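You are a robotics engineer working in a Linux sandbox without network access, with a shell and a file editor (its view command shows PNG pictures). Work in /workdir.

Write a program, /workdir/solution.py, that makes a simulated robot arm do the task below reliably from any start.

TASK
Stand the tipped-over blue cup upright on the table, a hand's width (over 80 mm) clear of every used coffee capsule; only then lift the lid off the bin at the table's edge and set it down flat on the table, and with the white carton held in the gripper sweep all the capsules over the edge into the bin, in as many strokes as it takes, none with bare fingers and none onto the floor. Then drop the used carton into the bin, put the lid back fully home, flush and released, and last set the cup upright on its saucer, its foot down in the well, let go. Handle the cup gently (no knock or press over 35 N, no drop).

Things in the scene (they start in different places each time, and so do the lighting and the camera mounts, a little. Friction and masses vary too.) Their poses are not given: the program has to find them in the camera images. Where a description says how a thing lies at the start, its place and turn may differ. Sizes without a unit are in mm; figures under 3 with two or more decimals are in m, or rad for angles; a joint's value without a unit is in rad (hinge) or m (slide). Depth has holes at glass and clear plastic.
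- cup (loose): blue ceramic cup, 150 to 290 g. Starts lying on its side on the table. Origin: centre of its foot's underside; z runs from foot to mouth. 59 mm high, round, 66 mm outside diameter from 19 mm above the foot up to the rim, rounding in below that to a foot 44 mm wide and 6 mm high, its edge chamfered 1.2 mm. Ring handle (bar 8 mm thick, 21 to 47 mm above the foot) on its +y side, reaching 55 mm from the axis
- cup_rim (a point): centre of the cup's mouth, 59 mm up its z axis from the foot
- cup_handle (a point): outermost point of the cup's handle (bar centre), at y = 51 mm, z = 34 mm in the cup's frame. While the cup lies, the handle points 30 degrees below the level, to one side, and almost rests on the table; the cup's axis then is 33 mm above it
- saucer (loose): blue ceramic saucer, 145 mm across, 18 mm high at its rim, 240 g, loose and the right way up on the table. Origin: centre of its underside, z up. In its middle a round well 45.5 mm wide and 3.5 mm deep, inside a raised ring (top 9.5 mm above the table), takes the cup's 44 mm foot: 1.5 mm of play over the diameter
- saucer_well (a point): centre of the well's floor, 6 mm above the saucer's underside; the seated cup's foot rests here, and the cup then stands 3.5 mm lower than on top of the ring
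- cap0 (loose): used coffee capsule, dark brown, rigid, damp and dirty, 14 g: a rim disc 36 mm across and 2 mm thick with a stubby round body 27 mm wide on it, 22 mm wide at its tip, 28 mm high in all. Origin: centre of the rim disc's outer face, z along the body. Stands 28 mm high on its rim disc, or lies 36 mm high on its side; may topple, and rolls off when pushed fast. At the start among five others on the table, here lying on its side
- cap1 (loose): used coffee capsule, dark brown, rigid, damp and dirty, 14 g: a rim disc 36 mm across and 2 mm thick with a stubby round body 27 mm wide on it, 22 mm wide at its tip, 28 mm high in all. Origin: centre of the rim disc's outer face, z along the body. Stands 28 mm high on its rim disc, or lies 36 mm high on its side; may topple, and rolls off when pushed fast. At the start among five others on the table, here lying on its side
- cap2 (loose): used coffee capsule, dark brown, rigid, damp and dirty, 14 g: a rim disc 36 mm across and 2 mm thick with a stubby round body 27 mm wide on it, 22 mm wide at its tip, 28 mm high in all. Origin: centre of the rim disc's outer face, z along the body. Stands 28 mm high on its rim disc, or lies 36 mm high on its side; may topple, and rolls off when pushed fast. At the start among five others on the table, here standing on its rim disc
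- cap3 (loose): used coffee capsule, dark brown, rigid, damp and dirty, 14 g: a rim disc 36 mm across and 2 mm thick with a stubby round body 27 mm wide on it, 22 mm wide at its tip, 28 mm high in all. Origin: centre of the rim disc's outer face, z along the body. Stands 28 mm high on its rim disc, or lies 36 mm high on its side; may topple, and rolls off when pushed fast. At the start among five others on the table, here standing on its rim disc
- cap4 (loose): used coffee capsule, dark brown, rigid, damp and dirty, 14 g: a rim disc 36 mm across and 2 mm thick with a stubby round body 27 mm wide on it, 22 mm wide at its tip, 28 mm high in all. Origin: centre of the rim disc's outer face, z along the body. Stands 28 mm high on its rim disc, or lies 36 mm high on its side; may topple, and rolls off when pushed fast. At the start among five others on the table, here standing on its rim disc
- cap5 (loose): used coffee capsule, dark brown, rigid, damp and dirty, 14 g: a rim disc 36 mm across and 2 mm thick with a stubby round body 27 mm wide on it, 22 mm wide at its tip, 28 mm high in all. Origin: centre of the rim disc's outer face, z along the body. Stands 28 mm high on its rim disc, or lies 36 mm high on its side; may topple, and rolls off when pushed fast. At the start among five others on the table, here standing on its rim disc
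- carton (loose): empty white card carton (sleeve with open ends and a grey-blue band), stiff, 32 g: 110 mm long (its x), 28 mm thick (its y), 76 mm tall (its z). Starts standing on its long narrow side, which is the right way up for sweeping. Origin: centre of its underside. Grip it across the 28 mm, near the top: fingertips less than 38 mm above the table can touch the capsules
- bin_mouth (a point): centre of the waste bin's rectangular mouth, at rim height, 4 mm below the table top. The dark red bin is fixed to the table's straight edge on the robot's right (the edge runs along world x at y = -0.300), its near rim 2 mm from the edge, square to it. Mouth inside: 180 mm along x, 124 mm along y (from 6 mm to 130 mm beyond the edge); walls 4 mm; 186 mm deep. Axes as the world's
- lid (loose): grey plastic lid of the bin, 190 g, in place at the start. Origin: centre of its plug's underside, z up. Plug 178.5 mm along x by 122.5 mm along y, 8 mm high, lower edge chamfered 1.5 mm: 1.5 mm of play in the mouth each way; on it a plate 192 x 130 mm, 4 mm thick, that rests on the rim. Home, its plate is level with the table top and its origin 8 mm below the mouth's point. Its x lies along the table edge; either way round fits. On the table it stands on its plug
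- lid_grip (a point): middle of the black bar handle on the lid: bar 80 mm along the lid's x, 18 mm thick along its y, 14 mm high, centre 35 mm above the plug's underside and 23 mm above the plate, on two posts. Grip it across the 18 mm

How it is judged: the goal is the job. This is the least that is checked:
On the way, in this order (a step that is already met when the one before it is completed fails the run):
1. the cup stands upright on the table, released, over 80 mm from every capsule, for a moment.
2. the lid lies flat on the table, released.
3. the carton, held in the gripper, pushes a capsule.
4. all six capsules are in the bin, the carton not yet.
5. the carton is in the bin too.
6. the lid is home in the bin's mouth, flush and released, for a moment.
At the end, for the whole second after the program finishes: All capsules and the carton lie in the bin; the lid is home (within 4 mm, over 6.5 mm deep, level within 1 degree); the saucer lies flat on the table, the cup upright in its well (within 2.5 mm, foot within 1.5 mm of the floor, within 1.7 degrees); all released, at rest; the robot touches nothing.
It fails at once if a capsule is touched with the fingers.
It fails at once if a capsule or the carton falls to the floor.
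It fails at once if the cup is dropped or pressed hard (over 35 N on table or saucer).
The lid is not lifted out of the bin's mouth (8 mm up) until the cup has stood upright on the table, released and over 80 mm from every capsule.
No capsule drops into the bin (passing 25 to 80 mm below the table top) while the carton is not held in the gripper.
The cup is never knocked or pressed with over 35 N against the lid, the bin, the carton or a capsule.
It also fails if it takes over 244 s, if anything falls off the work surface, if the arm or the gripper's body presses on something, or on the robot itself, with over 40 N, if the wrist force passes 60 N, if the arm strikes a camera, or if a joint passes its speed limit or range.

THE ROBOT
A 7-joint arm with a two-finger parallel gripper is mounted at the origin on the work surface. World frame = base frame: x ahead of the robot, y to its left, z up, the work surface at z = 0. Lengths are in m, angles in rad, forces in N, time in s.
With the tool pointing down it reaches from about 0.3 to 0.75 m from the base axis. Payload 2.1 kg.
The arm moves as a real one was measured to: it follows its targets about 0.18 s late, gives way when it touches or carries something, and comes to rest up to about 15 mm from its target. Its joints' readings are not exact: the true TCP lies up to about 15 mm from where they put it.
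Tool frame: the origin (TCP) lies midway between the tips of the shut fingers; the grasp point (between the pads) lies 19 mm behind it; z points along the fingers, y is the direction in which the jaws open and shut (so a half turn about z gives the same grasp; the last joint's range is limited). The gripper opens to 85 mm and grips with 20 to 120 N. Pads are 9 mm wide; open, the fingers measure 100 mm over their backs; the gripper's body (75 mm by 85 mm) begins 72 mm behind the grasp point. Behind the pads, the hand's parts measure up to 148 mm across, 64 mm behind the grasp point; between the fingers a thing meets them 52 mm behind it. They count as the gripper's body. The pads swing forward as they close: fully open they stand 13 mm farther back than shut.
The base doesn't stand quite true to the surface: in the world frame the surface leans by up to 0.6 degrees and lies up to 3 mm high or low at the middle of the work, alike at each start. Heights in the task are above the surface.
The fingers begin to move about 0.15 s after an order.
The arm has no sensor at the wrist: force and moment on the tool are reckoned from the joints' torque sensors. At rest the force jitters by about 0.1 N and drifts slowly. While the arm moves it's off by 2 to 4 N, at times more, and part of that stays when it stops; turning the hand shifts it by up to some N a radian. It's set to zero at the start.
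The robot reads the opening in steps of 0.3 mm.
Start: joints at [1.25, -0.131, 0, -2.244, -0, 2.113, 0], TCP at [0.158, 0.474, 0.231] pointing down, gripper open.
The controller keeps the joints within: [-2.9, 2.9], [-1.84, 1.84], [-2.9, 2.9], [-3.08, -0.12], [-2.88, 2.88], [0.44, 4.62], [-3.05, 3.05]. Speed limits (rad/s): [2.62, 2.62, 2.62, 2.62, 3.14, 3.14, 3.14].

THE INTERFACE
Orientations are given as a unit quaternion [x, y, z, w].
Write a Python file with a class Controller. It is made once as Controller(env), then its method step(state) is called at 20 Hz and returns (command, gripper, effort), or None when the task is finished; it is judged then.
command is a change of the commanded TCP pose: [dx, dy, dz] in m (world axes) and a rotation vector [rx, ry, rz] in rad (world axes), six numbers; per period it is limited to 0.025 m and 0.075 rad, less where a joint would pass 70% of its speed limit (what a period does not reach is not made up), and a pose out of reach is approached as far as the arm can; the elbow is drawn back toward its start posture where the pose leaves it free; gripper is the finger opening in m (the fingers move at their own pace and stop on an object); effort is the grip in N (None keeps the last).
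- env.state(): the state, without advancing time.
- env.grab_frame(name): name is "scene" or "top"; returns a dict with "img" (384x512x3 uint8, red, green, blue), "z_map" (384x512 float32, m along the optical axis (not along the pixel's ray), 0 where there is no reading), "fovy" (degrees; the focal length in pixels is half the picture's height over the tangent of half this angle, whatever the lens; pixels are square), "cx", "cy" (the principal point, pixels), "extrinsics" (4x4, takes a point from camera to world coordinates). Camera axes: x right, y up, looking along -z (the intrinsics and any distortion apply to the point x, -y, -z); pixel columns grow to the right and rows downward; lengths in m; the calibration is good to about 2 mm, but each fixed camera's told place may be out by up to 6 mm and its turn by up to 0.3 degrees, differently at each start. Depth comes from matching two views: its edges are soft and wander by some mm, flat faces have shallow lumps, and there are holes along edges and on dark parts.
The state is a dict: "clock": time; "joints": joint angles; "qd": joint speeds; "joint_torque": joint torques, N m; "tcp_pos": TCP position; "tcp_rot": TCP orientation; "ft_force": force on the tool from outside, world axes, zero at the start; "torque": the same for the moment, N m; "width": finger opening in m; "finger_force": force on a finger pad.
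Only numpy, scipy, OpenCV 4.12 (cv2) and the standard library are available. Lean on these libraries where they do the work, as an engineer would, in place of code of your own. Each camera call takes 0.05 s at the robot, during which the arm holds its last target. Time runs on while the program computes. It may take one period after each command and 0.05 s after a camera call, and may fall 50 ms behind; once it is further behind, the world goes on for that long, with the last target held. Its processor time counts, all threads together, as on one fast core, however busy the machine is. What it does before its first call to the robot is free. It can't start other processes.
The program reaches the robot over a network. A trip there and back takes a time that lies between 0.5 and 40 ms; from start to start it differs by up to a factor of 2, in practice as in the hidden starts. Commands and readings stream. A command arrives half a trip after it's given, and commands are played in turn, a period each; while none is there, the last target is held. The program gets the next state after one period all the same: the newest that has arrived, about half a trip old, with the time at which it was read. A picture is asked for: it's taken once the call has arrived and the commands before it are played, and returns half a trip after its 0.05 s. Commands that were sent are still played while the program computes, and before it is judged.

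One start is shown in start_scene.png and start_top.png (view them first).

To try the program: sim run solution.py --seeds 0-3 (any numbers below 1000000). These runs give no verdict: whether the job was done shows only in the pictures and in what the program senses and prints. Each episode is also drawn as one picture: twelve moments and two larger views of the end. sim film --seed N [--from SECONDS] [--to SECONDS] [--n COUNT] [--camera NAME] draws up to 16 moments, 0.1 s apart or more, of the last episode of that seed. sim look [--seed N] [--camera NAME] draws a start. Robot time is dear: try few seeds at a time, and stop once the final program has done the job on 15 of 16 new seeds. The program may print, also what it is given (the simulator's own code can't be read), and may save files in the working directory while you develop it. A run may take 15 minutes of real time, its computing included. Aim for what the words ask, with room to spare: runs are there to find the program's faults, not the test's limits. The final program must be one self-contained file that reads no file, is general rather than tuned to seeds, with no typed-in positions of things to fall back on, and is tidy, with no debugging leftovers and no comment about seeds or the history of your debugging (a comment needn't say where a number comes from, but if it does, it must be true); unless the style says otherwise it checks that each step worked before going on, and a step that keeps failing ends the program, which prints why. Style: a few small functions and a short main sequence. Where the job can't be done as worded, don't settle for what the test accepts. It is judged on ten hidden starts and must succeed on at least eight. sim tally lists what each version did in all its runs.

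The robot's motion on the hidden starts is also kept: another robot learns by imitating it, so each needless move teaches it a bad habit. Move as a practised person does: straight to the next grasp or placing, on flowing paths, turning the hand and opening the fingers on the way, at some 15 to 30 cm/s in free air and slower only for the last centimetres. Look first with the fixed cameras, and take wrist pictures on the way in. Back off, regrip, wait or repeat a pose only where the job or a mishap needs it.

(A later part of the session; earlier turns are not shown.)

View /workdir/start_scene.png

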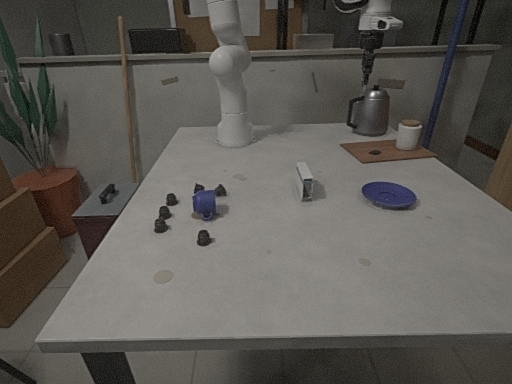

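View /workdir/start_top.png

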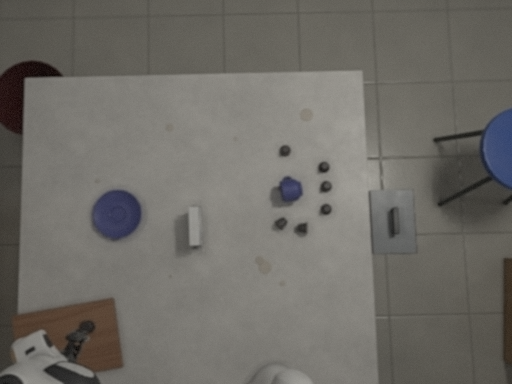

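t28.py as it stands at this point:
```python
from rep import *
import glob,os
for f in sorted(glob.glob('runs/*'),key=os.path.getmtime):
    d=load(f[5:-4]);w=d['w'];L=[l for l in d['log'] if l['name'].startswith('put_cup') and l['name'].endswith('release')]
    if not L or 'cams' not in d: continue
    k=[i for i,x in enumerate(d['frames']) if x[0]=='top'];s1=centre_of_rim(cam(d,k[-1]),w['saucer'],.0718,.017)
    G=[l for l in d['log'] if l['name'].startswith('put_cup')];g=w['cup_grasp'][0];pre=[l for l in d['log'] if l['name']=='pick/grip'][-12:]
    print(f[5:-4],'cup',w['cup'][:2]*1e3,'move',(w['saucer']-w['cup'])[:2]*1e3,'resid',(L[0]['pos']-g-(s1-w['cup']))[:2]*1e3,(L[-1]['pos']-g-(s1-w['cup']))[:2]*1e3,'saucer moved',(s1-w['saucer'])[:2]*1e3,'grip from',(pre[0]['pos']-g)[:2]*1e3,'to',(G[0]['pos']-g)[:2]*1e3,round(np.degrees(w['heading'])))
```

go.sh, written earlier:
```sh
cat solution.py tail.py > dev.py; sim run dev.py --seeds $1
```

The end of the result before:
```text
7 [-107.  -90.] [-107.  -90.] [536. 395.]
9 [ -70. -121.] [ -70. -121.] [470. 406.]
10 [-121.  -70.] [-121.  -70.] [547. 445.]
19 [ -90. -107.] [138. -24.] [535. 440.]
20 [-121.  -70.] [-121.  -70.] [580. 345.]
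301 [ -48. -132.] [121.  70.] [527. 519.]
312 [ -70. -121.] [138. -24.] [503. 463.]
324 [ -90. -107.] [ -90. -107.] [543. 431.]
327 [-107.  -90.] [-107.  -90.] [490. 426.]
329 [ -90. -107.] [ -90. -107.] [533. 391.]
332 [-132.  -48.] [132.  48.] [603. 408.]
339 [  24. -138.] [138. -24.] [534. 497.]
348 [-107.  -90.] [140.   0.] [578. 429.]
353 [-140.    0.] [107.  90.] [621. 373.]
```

```bash
cd /workdir; sh go.sh 503,301,339; python3 t28.py | tail -3
```

```text
seed 503: ran (71.61 s, 0.12 s of it while the program computed)
  peaks (forces smoothed over 0.04 s; joint_speed as a share of its limit): {'wrist_N': 6.58, 'joint_speed': 0.36}
  printed:
    Done
    tag 225098860 strokes [6, 4, 2] off [-12.   6.  -1.]
    put_lid_home touch 1.9 end 1.9 search 0.00s xyerr [ 0.3 -0.2] moved [0. 0.]
    put_cup_on_saucer touch 0.4 end 0.4 search 0.00s xyerr [0.3 0.7] moved [0. 0.]
seed 301: ran (74.9 s, 0.27 s of it while the program computed)
  peaks (forces smoothed over 0.04 s; joint_speed as a share of its limit): {'wrist_N': 6.79, 'joint_speed': 0.37}
  printed:
    Done
    tag 225097863 strokes [6, 4, 1] off [-6.4 -5.9  0.5]
    put_lid_home touch 1.9 end 1.9 search 0.00s xyerr [0.5 0. ] moved [0. 0.]
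    put_cup_on_saucer touch 0.5 end 0.5 search 0.00s xyerr [0.3 0.4] moved [0. 0.]
seed 339: ran (75.88 s, 0.17 s of it while the program computed)
  peaks (forces smoothed over 0.04 s; joint_speed as a share of its limit): {'wrist_N': 7.81, 'joint_speed': 0.41}
  printed:
    Done
    tag 225092786 strokes [6, 4, 1] off [-9.9  8.8  2.5]
    put_lid_home touch 2.0 end 2.0 search 0.00s xyerr [0.7 0.1] moved [0. 0.]
    put_cup_on_saucer touch 0.7 end 0.7 search 0.00s xyerr [ 0.6 -0.6] moved [0. 0.]
seed 301 drawn, picture: /workdir/pics/film_155_301.png
seed 339 drawn, picture: /workdir/pics/film_155_339.png
seed 503 drawn, picture: /workdir/pics/film_155_503.png
3 run
225092786 cup [536.8 498.7] move [  23.4 -137.6] resid [ 1.1 -1.5] [ 1.4 -1.1] saucer moved [0.1 0.2] grip from [-1.1 -1.5] to [ 1.2 -0.6] 93
225097863 cup [527.  520.5] move [ -47.3 -134. ] resid [-0.5 -0.3] [0.2 0.5] saucer moved [1.7 0.9] grip from [-0.4 -1. ] to [1.4 0. ] 94
225098860 cup [616.2 394.8] move [-125.9  -66.2] resid [-0.3 -1.6] [ 0.6 -0.9] saucer moved [1.4 1.7] grip from [-1.2 -1.4] to [ 1.3 -0.8] 83
```

```bash
cd /workdir; python3 clr.py 225092786 225097863 225098860; awk 'length>120' solution.py; python3 -m pyflakes solution.py; md5sum solution.py; sim run solution.py --seeds 600-607
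```

```text
225092786 {'hand-cap': 29, 'hand-carton': 35, 'hand-table': 17, 'hand-saucer': 50, 'cup-carton': 31, 'lid-carton': 73, 'lid-cap': 73, 'hand-cup': 207, 'sweepz': 54, 'carton-cap': 11} {'lay_lid_down/release': 9, 'put_cup_on_saucer/seat/touch': 9}
225097863 {'hand-cap': 49, 'hand-carton': 44, 'hand-table': 17, 'hand-saucer': 48, 'cup-carton': 28, 'lid-carton': 58, 'lid-cap': 73, 'hand-cup': 199, 'sweepz': 54, 'carton-cap': 11} {'pick/grip': 18}
225098860 {'hand-cap': 18, 'hand-carton': 50, 'hand-table': 17, 'hand-saucer': 34, 'cup-carton': 31, 'lid-carton': 45, 'lid-cap': 73, 'hand-cup': 135, 'sweepz': 55, 'carton-cap': 8} {'pick/grip': 7, 'put_cup_on_saucer/seat/touch': 9}
c2f31560f057a5d94a45f432433cce76  solution.py
seed 600: ran (70.5 s, 0.1 s of it while the program computed)
  peaks (forces smoothed over 0.04 s; joint_speed as a share of its limit): {'wrist_N': 7.26, 'joint_speed': 0.41}
  printed:
    Done
seed 601: ran (72.2 s, 0.09 s of it while the program computed)
  peaks (forces smoothed over 0.04 s; joint_speed as a share of its limit): {'wrist_N': 7.05, 'joint_speed': 0.39}
  printed:
    Done
seed 602: ran (64.47 s, 0.09 s of it while the program computed)
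  peaks (forces smoothed over 0.04 s; joint_speed as a share of its limit): {'wrist_N': 4.86, 'joint_speed': 0.4}
  printed:
    Done
seed 603: ran (64.15 s, 0.1 s of it while the program computed)
  peaks (forces smoothed over 0.04 s; joint_speed as a share of its limit): {'wrist_N': 7.56, 'joint_speed': 0.4}
  printed:
    Done
seed 604: ran (67.76 s, 0.07 s of it while the program computed)
  peaks (forces smoothed over 0.04 s; joint_speed as a share of its limit): {'wrist_N': 8.36, 'joint_speed': 0.4}
  printed:
    Done
seed 605: ran (71.37 s, 0.09 s of it while the program computed)
  peaks (forces smoothed over 0.04 s; joint_speed as a share of its limit): {'wrist_N': 6.99, 'joint_speed': 0.4}
  printed:
    Done
seed 606: ran (66.57 s, 0.11 s of it while the program computed)
  peaks (forces smoothed over 0.04 s; joint_speed as a share of its limit): {'wrist_N': 6.9, 'joint_speed': 0.42}
  printed:
    Done
seed 607: ran (66.35 s, 0.11 s of it while the program computed)
  peaks (forces smoothed over 0.04 s; joint_speed as a share of its limit): {'wrist_N': 10.12, 'joint_speed': 0.44}
  printed:
    Done
seed 600 drawn, picture: /workdir/pics/film_163_600.png
seed 601 drawn, picture: /workdir/pics/film_163_601.png
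seed 602 drawn, picture: /workdir/pics/film_163_602.png
seed 603 drawn, picture: /workdir/pics/film_163_603.png
seed 604 drawn, picture: /workdir/pics/film_163_604.png
seed 605 drawn, picture: /workdir/pics/film_163_605.png
seed 606 drawn, picture: /workdir/pics/film_163_606.png
seed 607 drawn, picture: /workdir/pics/film_163_607.png
8 run
```

```bash
cd /workdir; sim run solution.py --seeds 608-615; python3 - <<'E'
import cv2,glob,numpy as np
for n,r in enumerate((range(600,608),range(608,616))):
    ims=[]
    for s in r:
        im=cv2.imread(sorted(glob.glob(f'pics/film_*_{s}.png'))[-1])[675:];im=cv2.resize(im,None,fx=.8,fy=.8,interpolation=cv2.INTER_AREA);cv2.putText(im,str(s),(100,20),0,.7,(0,255,255),2);ims.append(im)
    cv2.imwrite(f'v{n+1}.png',np.vstack([np.hstack(ims[k:k+2]) for k in range(0,8,2)]))
E
```

View /workdir/v1.png

View /workdir/v2.png

```text
seed 608: ran (74.85 s, 0.1 s of it while the program computed)
  peaks (forces smoothed over 0.04 s; joint_speed as a share of its limit): {'wrist_N': 5.6, 'joint_speed': 0.4}
  printed:
    Done
seed 609: ran (62.68 s, 0.1 s of it while the program computed)
  peaks (forces smoothed over 0.04 s; joint_speed as a share of its limit): {'wrist_N': 7.81, 'joint_speed': 0.48}
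  printed:
    Done
seed 610: ran (82.61 s, 0.09 s of it while the program computed)
  peaks (forces smoothed over 0.04 s; joint_speed as a share of its limit): {'wrist_N': 7.38, 'joint_speed': 0.39}
  printed:
    Done
seed 611: ran (65.18 s, 0.18 s of it while the program computed)
  peaks (forces smoothed over 0.04 s; joint_speed as a share of its limit): {'wrist_N': 11.02, 'joint_speed': 0.48}
  printed:
    Done
seed 612: ran (73.98 s, 0.08 s of it while the program computed)
  peaks (forces smoothed over 0.04 s; joint_speed as a share of its limit): {'wrist_N': 10.68, 'joint_speed': 0.5}
  printed:
    Done
seed 613: ran (72.98 s, 0.08 s of it while the program computed)
  peaks (forces smoothed over 0.04 s; joint_speed as a share of its limit): {'wrist_N': 5.93, 'joint_speed': 0.4}
  printed:
    Done
seed 614: ran (70.09 s, 0.07 s of it while the program computed)
  peaks (forces smoothed over 0.04 s; joint_speed as a share of its limit): {'wrist_N': 15.84, 'joint_speed': 0.43}
  printed:
    Done
seed 615: ran (65.71 s, 0.11 s of it while the program computed)
  peaks (forces smoothed over 0.04 s; joint_speed as a share of its limit): {'wrist_N': 7.12, 'joint_speed': 0.4}
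  printed:
    Done
seed 608 drawn, picture: /workdir/pics/film_171_608.png
seed 609 drawn, picture: /workdir/pics/film_171_609.png
seed 610 drawn, picture: /workdir/pics/film_171_610.png
seed 611 drawn, picture: /workdir/pics/film_171_611.png
seed 612 drawn, picture: /workdir/pics/film_171_612.png
seed 613 drawn, picture: /workdir/pics/film_171_613.png
seed 614 drawn, picture: /workdir/pics/film_171_614.png
seed 615 drawn, picture: /workdir/pics/film_171_615.png
8 run
```

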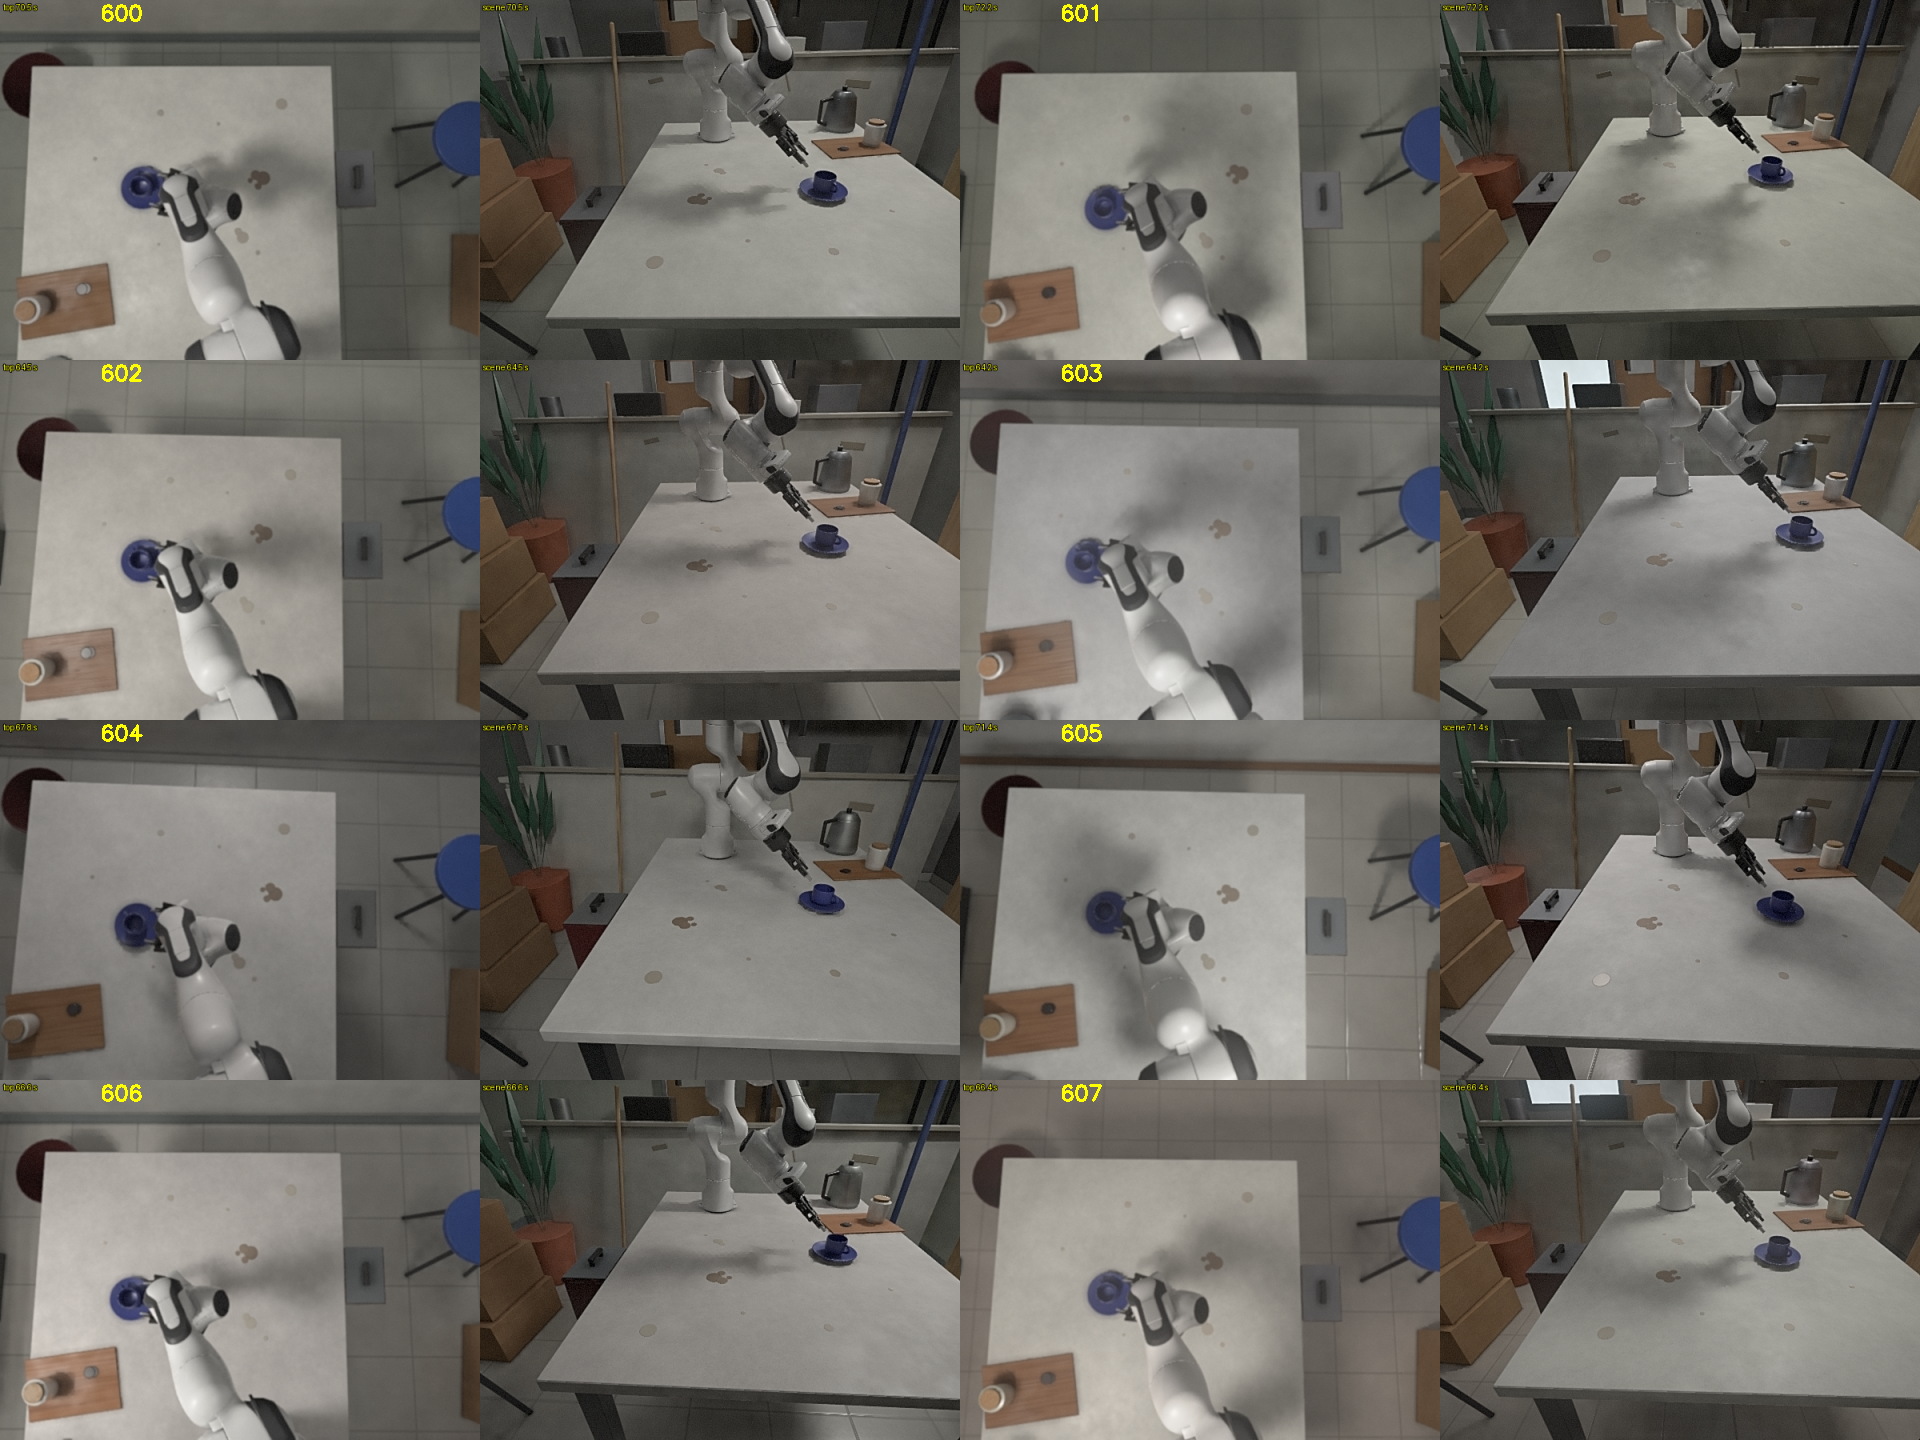

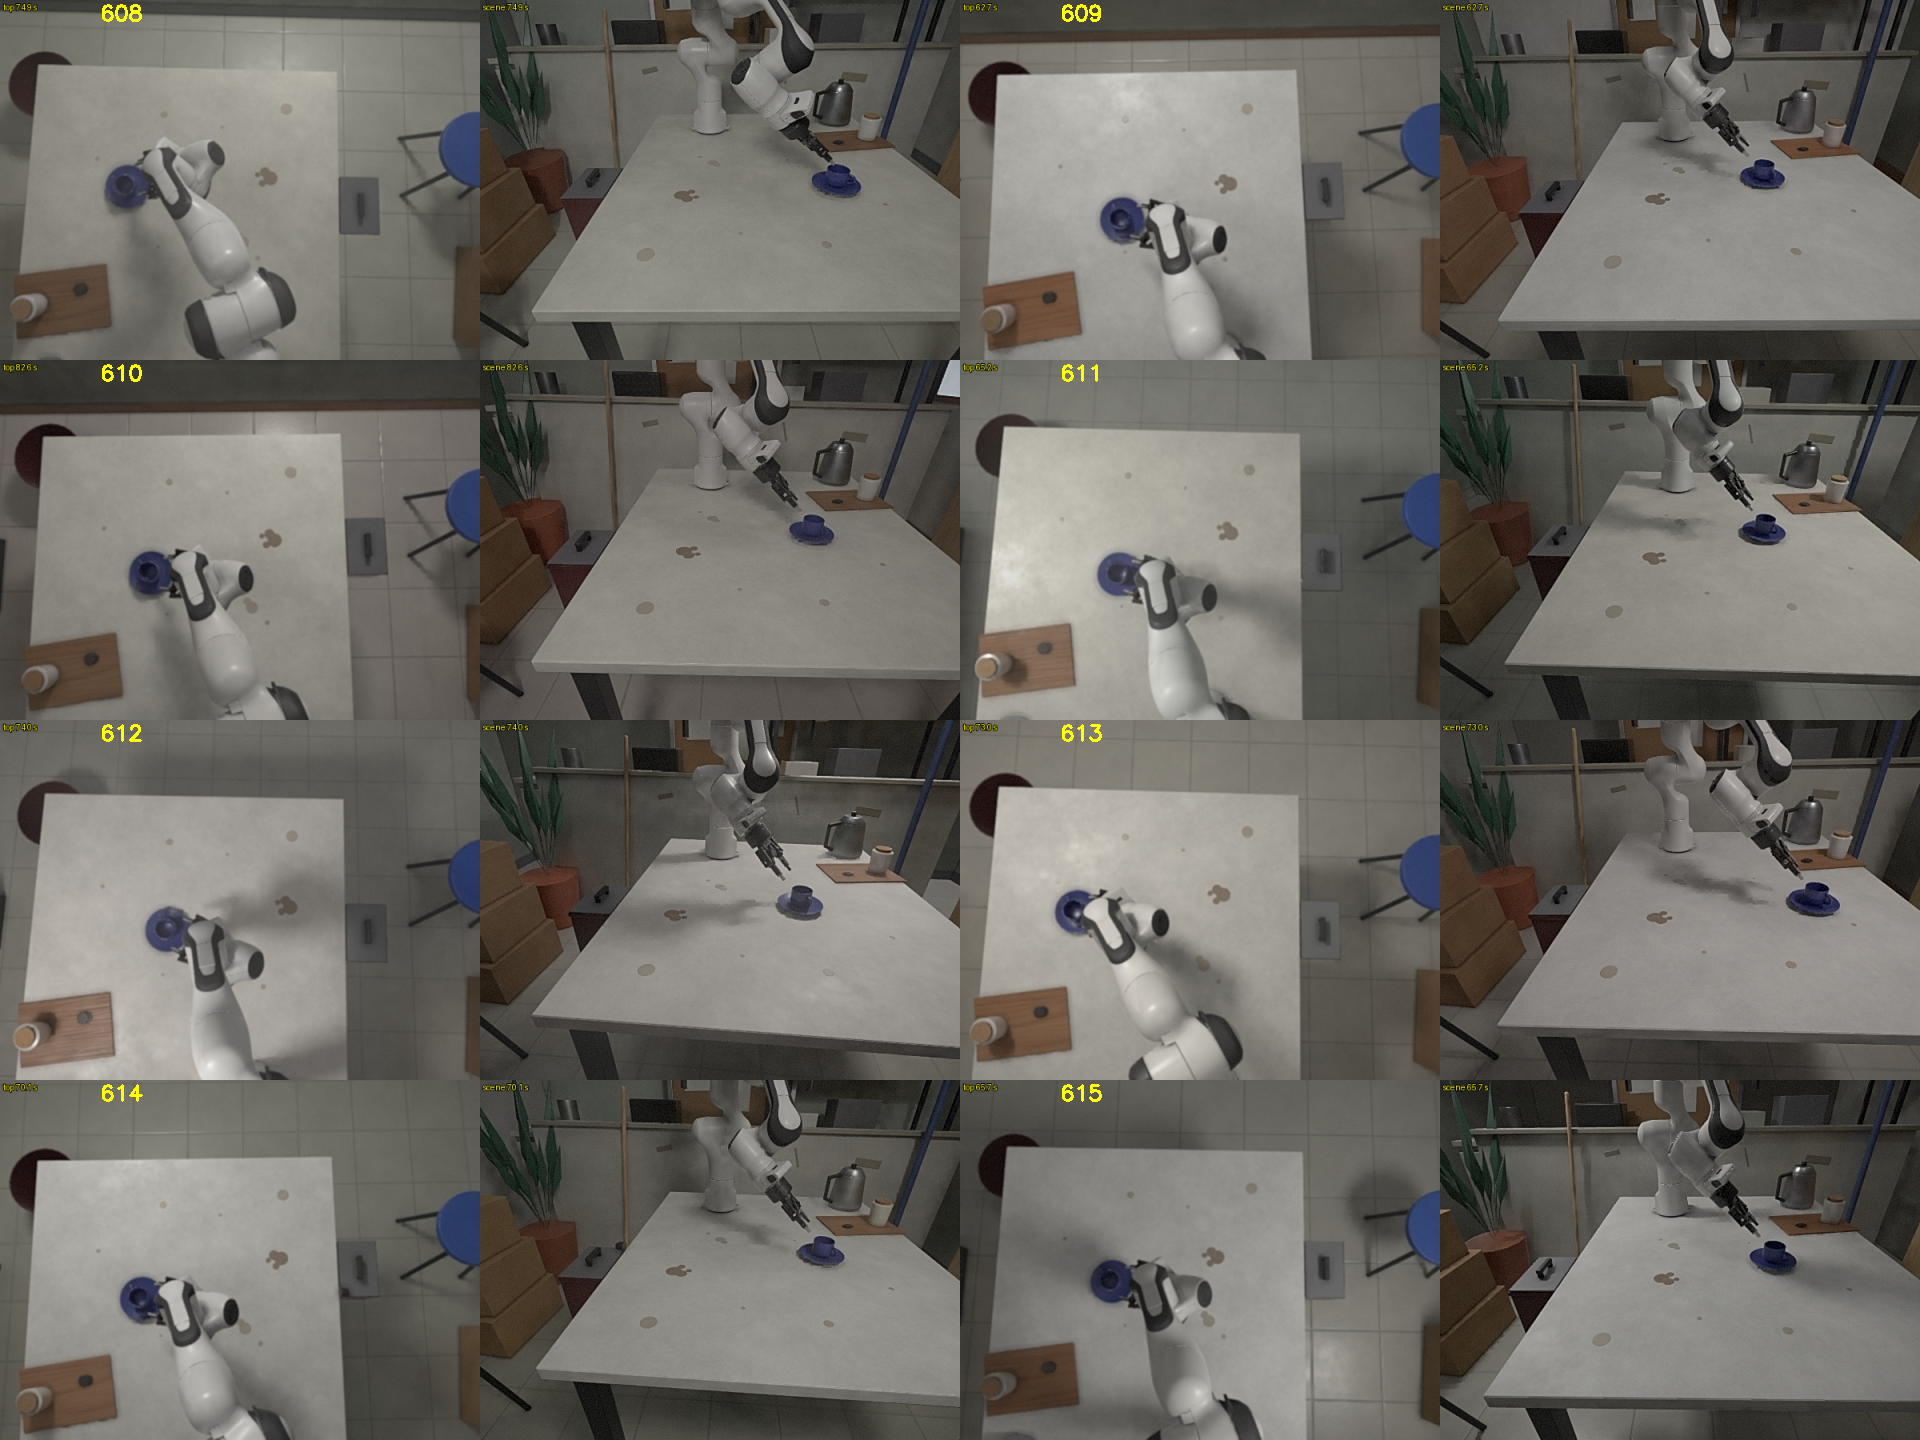

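```bash
cd /workdir; python3 - <<'E'
import cv2,numpy as np
im=cv2.imread('pics/film_171_614.png')[675:]
cv2.imwrite('v.png',np.hstack([cv2.resize(im[180:300,390:510],None,fx=6,fy=6,interpolation=cv2.INTER_CUBIC),cv2.resize(im[160:280,680:800],None,fx=6,fy=6,interpolation=cv2.INTER_CUBIC)]))
E
sim film --seed 614 --from 25 --to 55 --n 16 --camera scene
```

View /workdir/v.png

```text
picture: /workdir/pics/part_5_614.png
```

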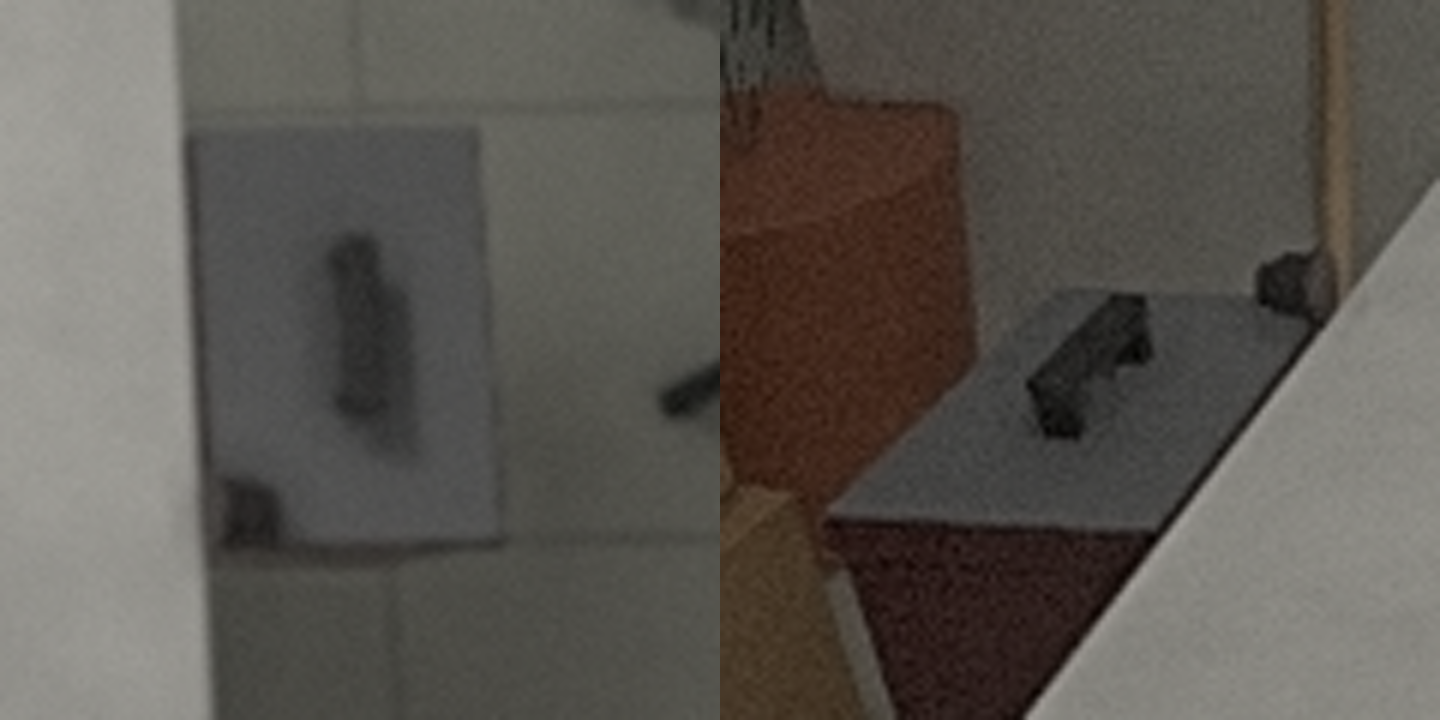

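View /workdir/pics/part_5_614.png

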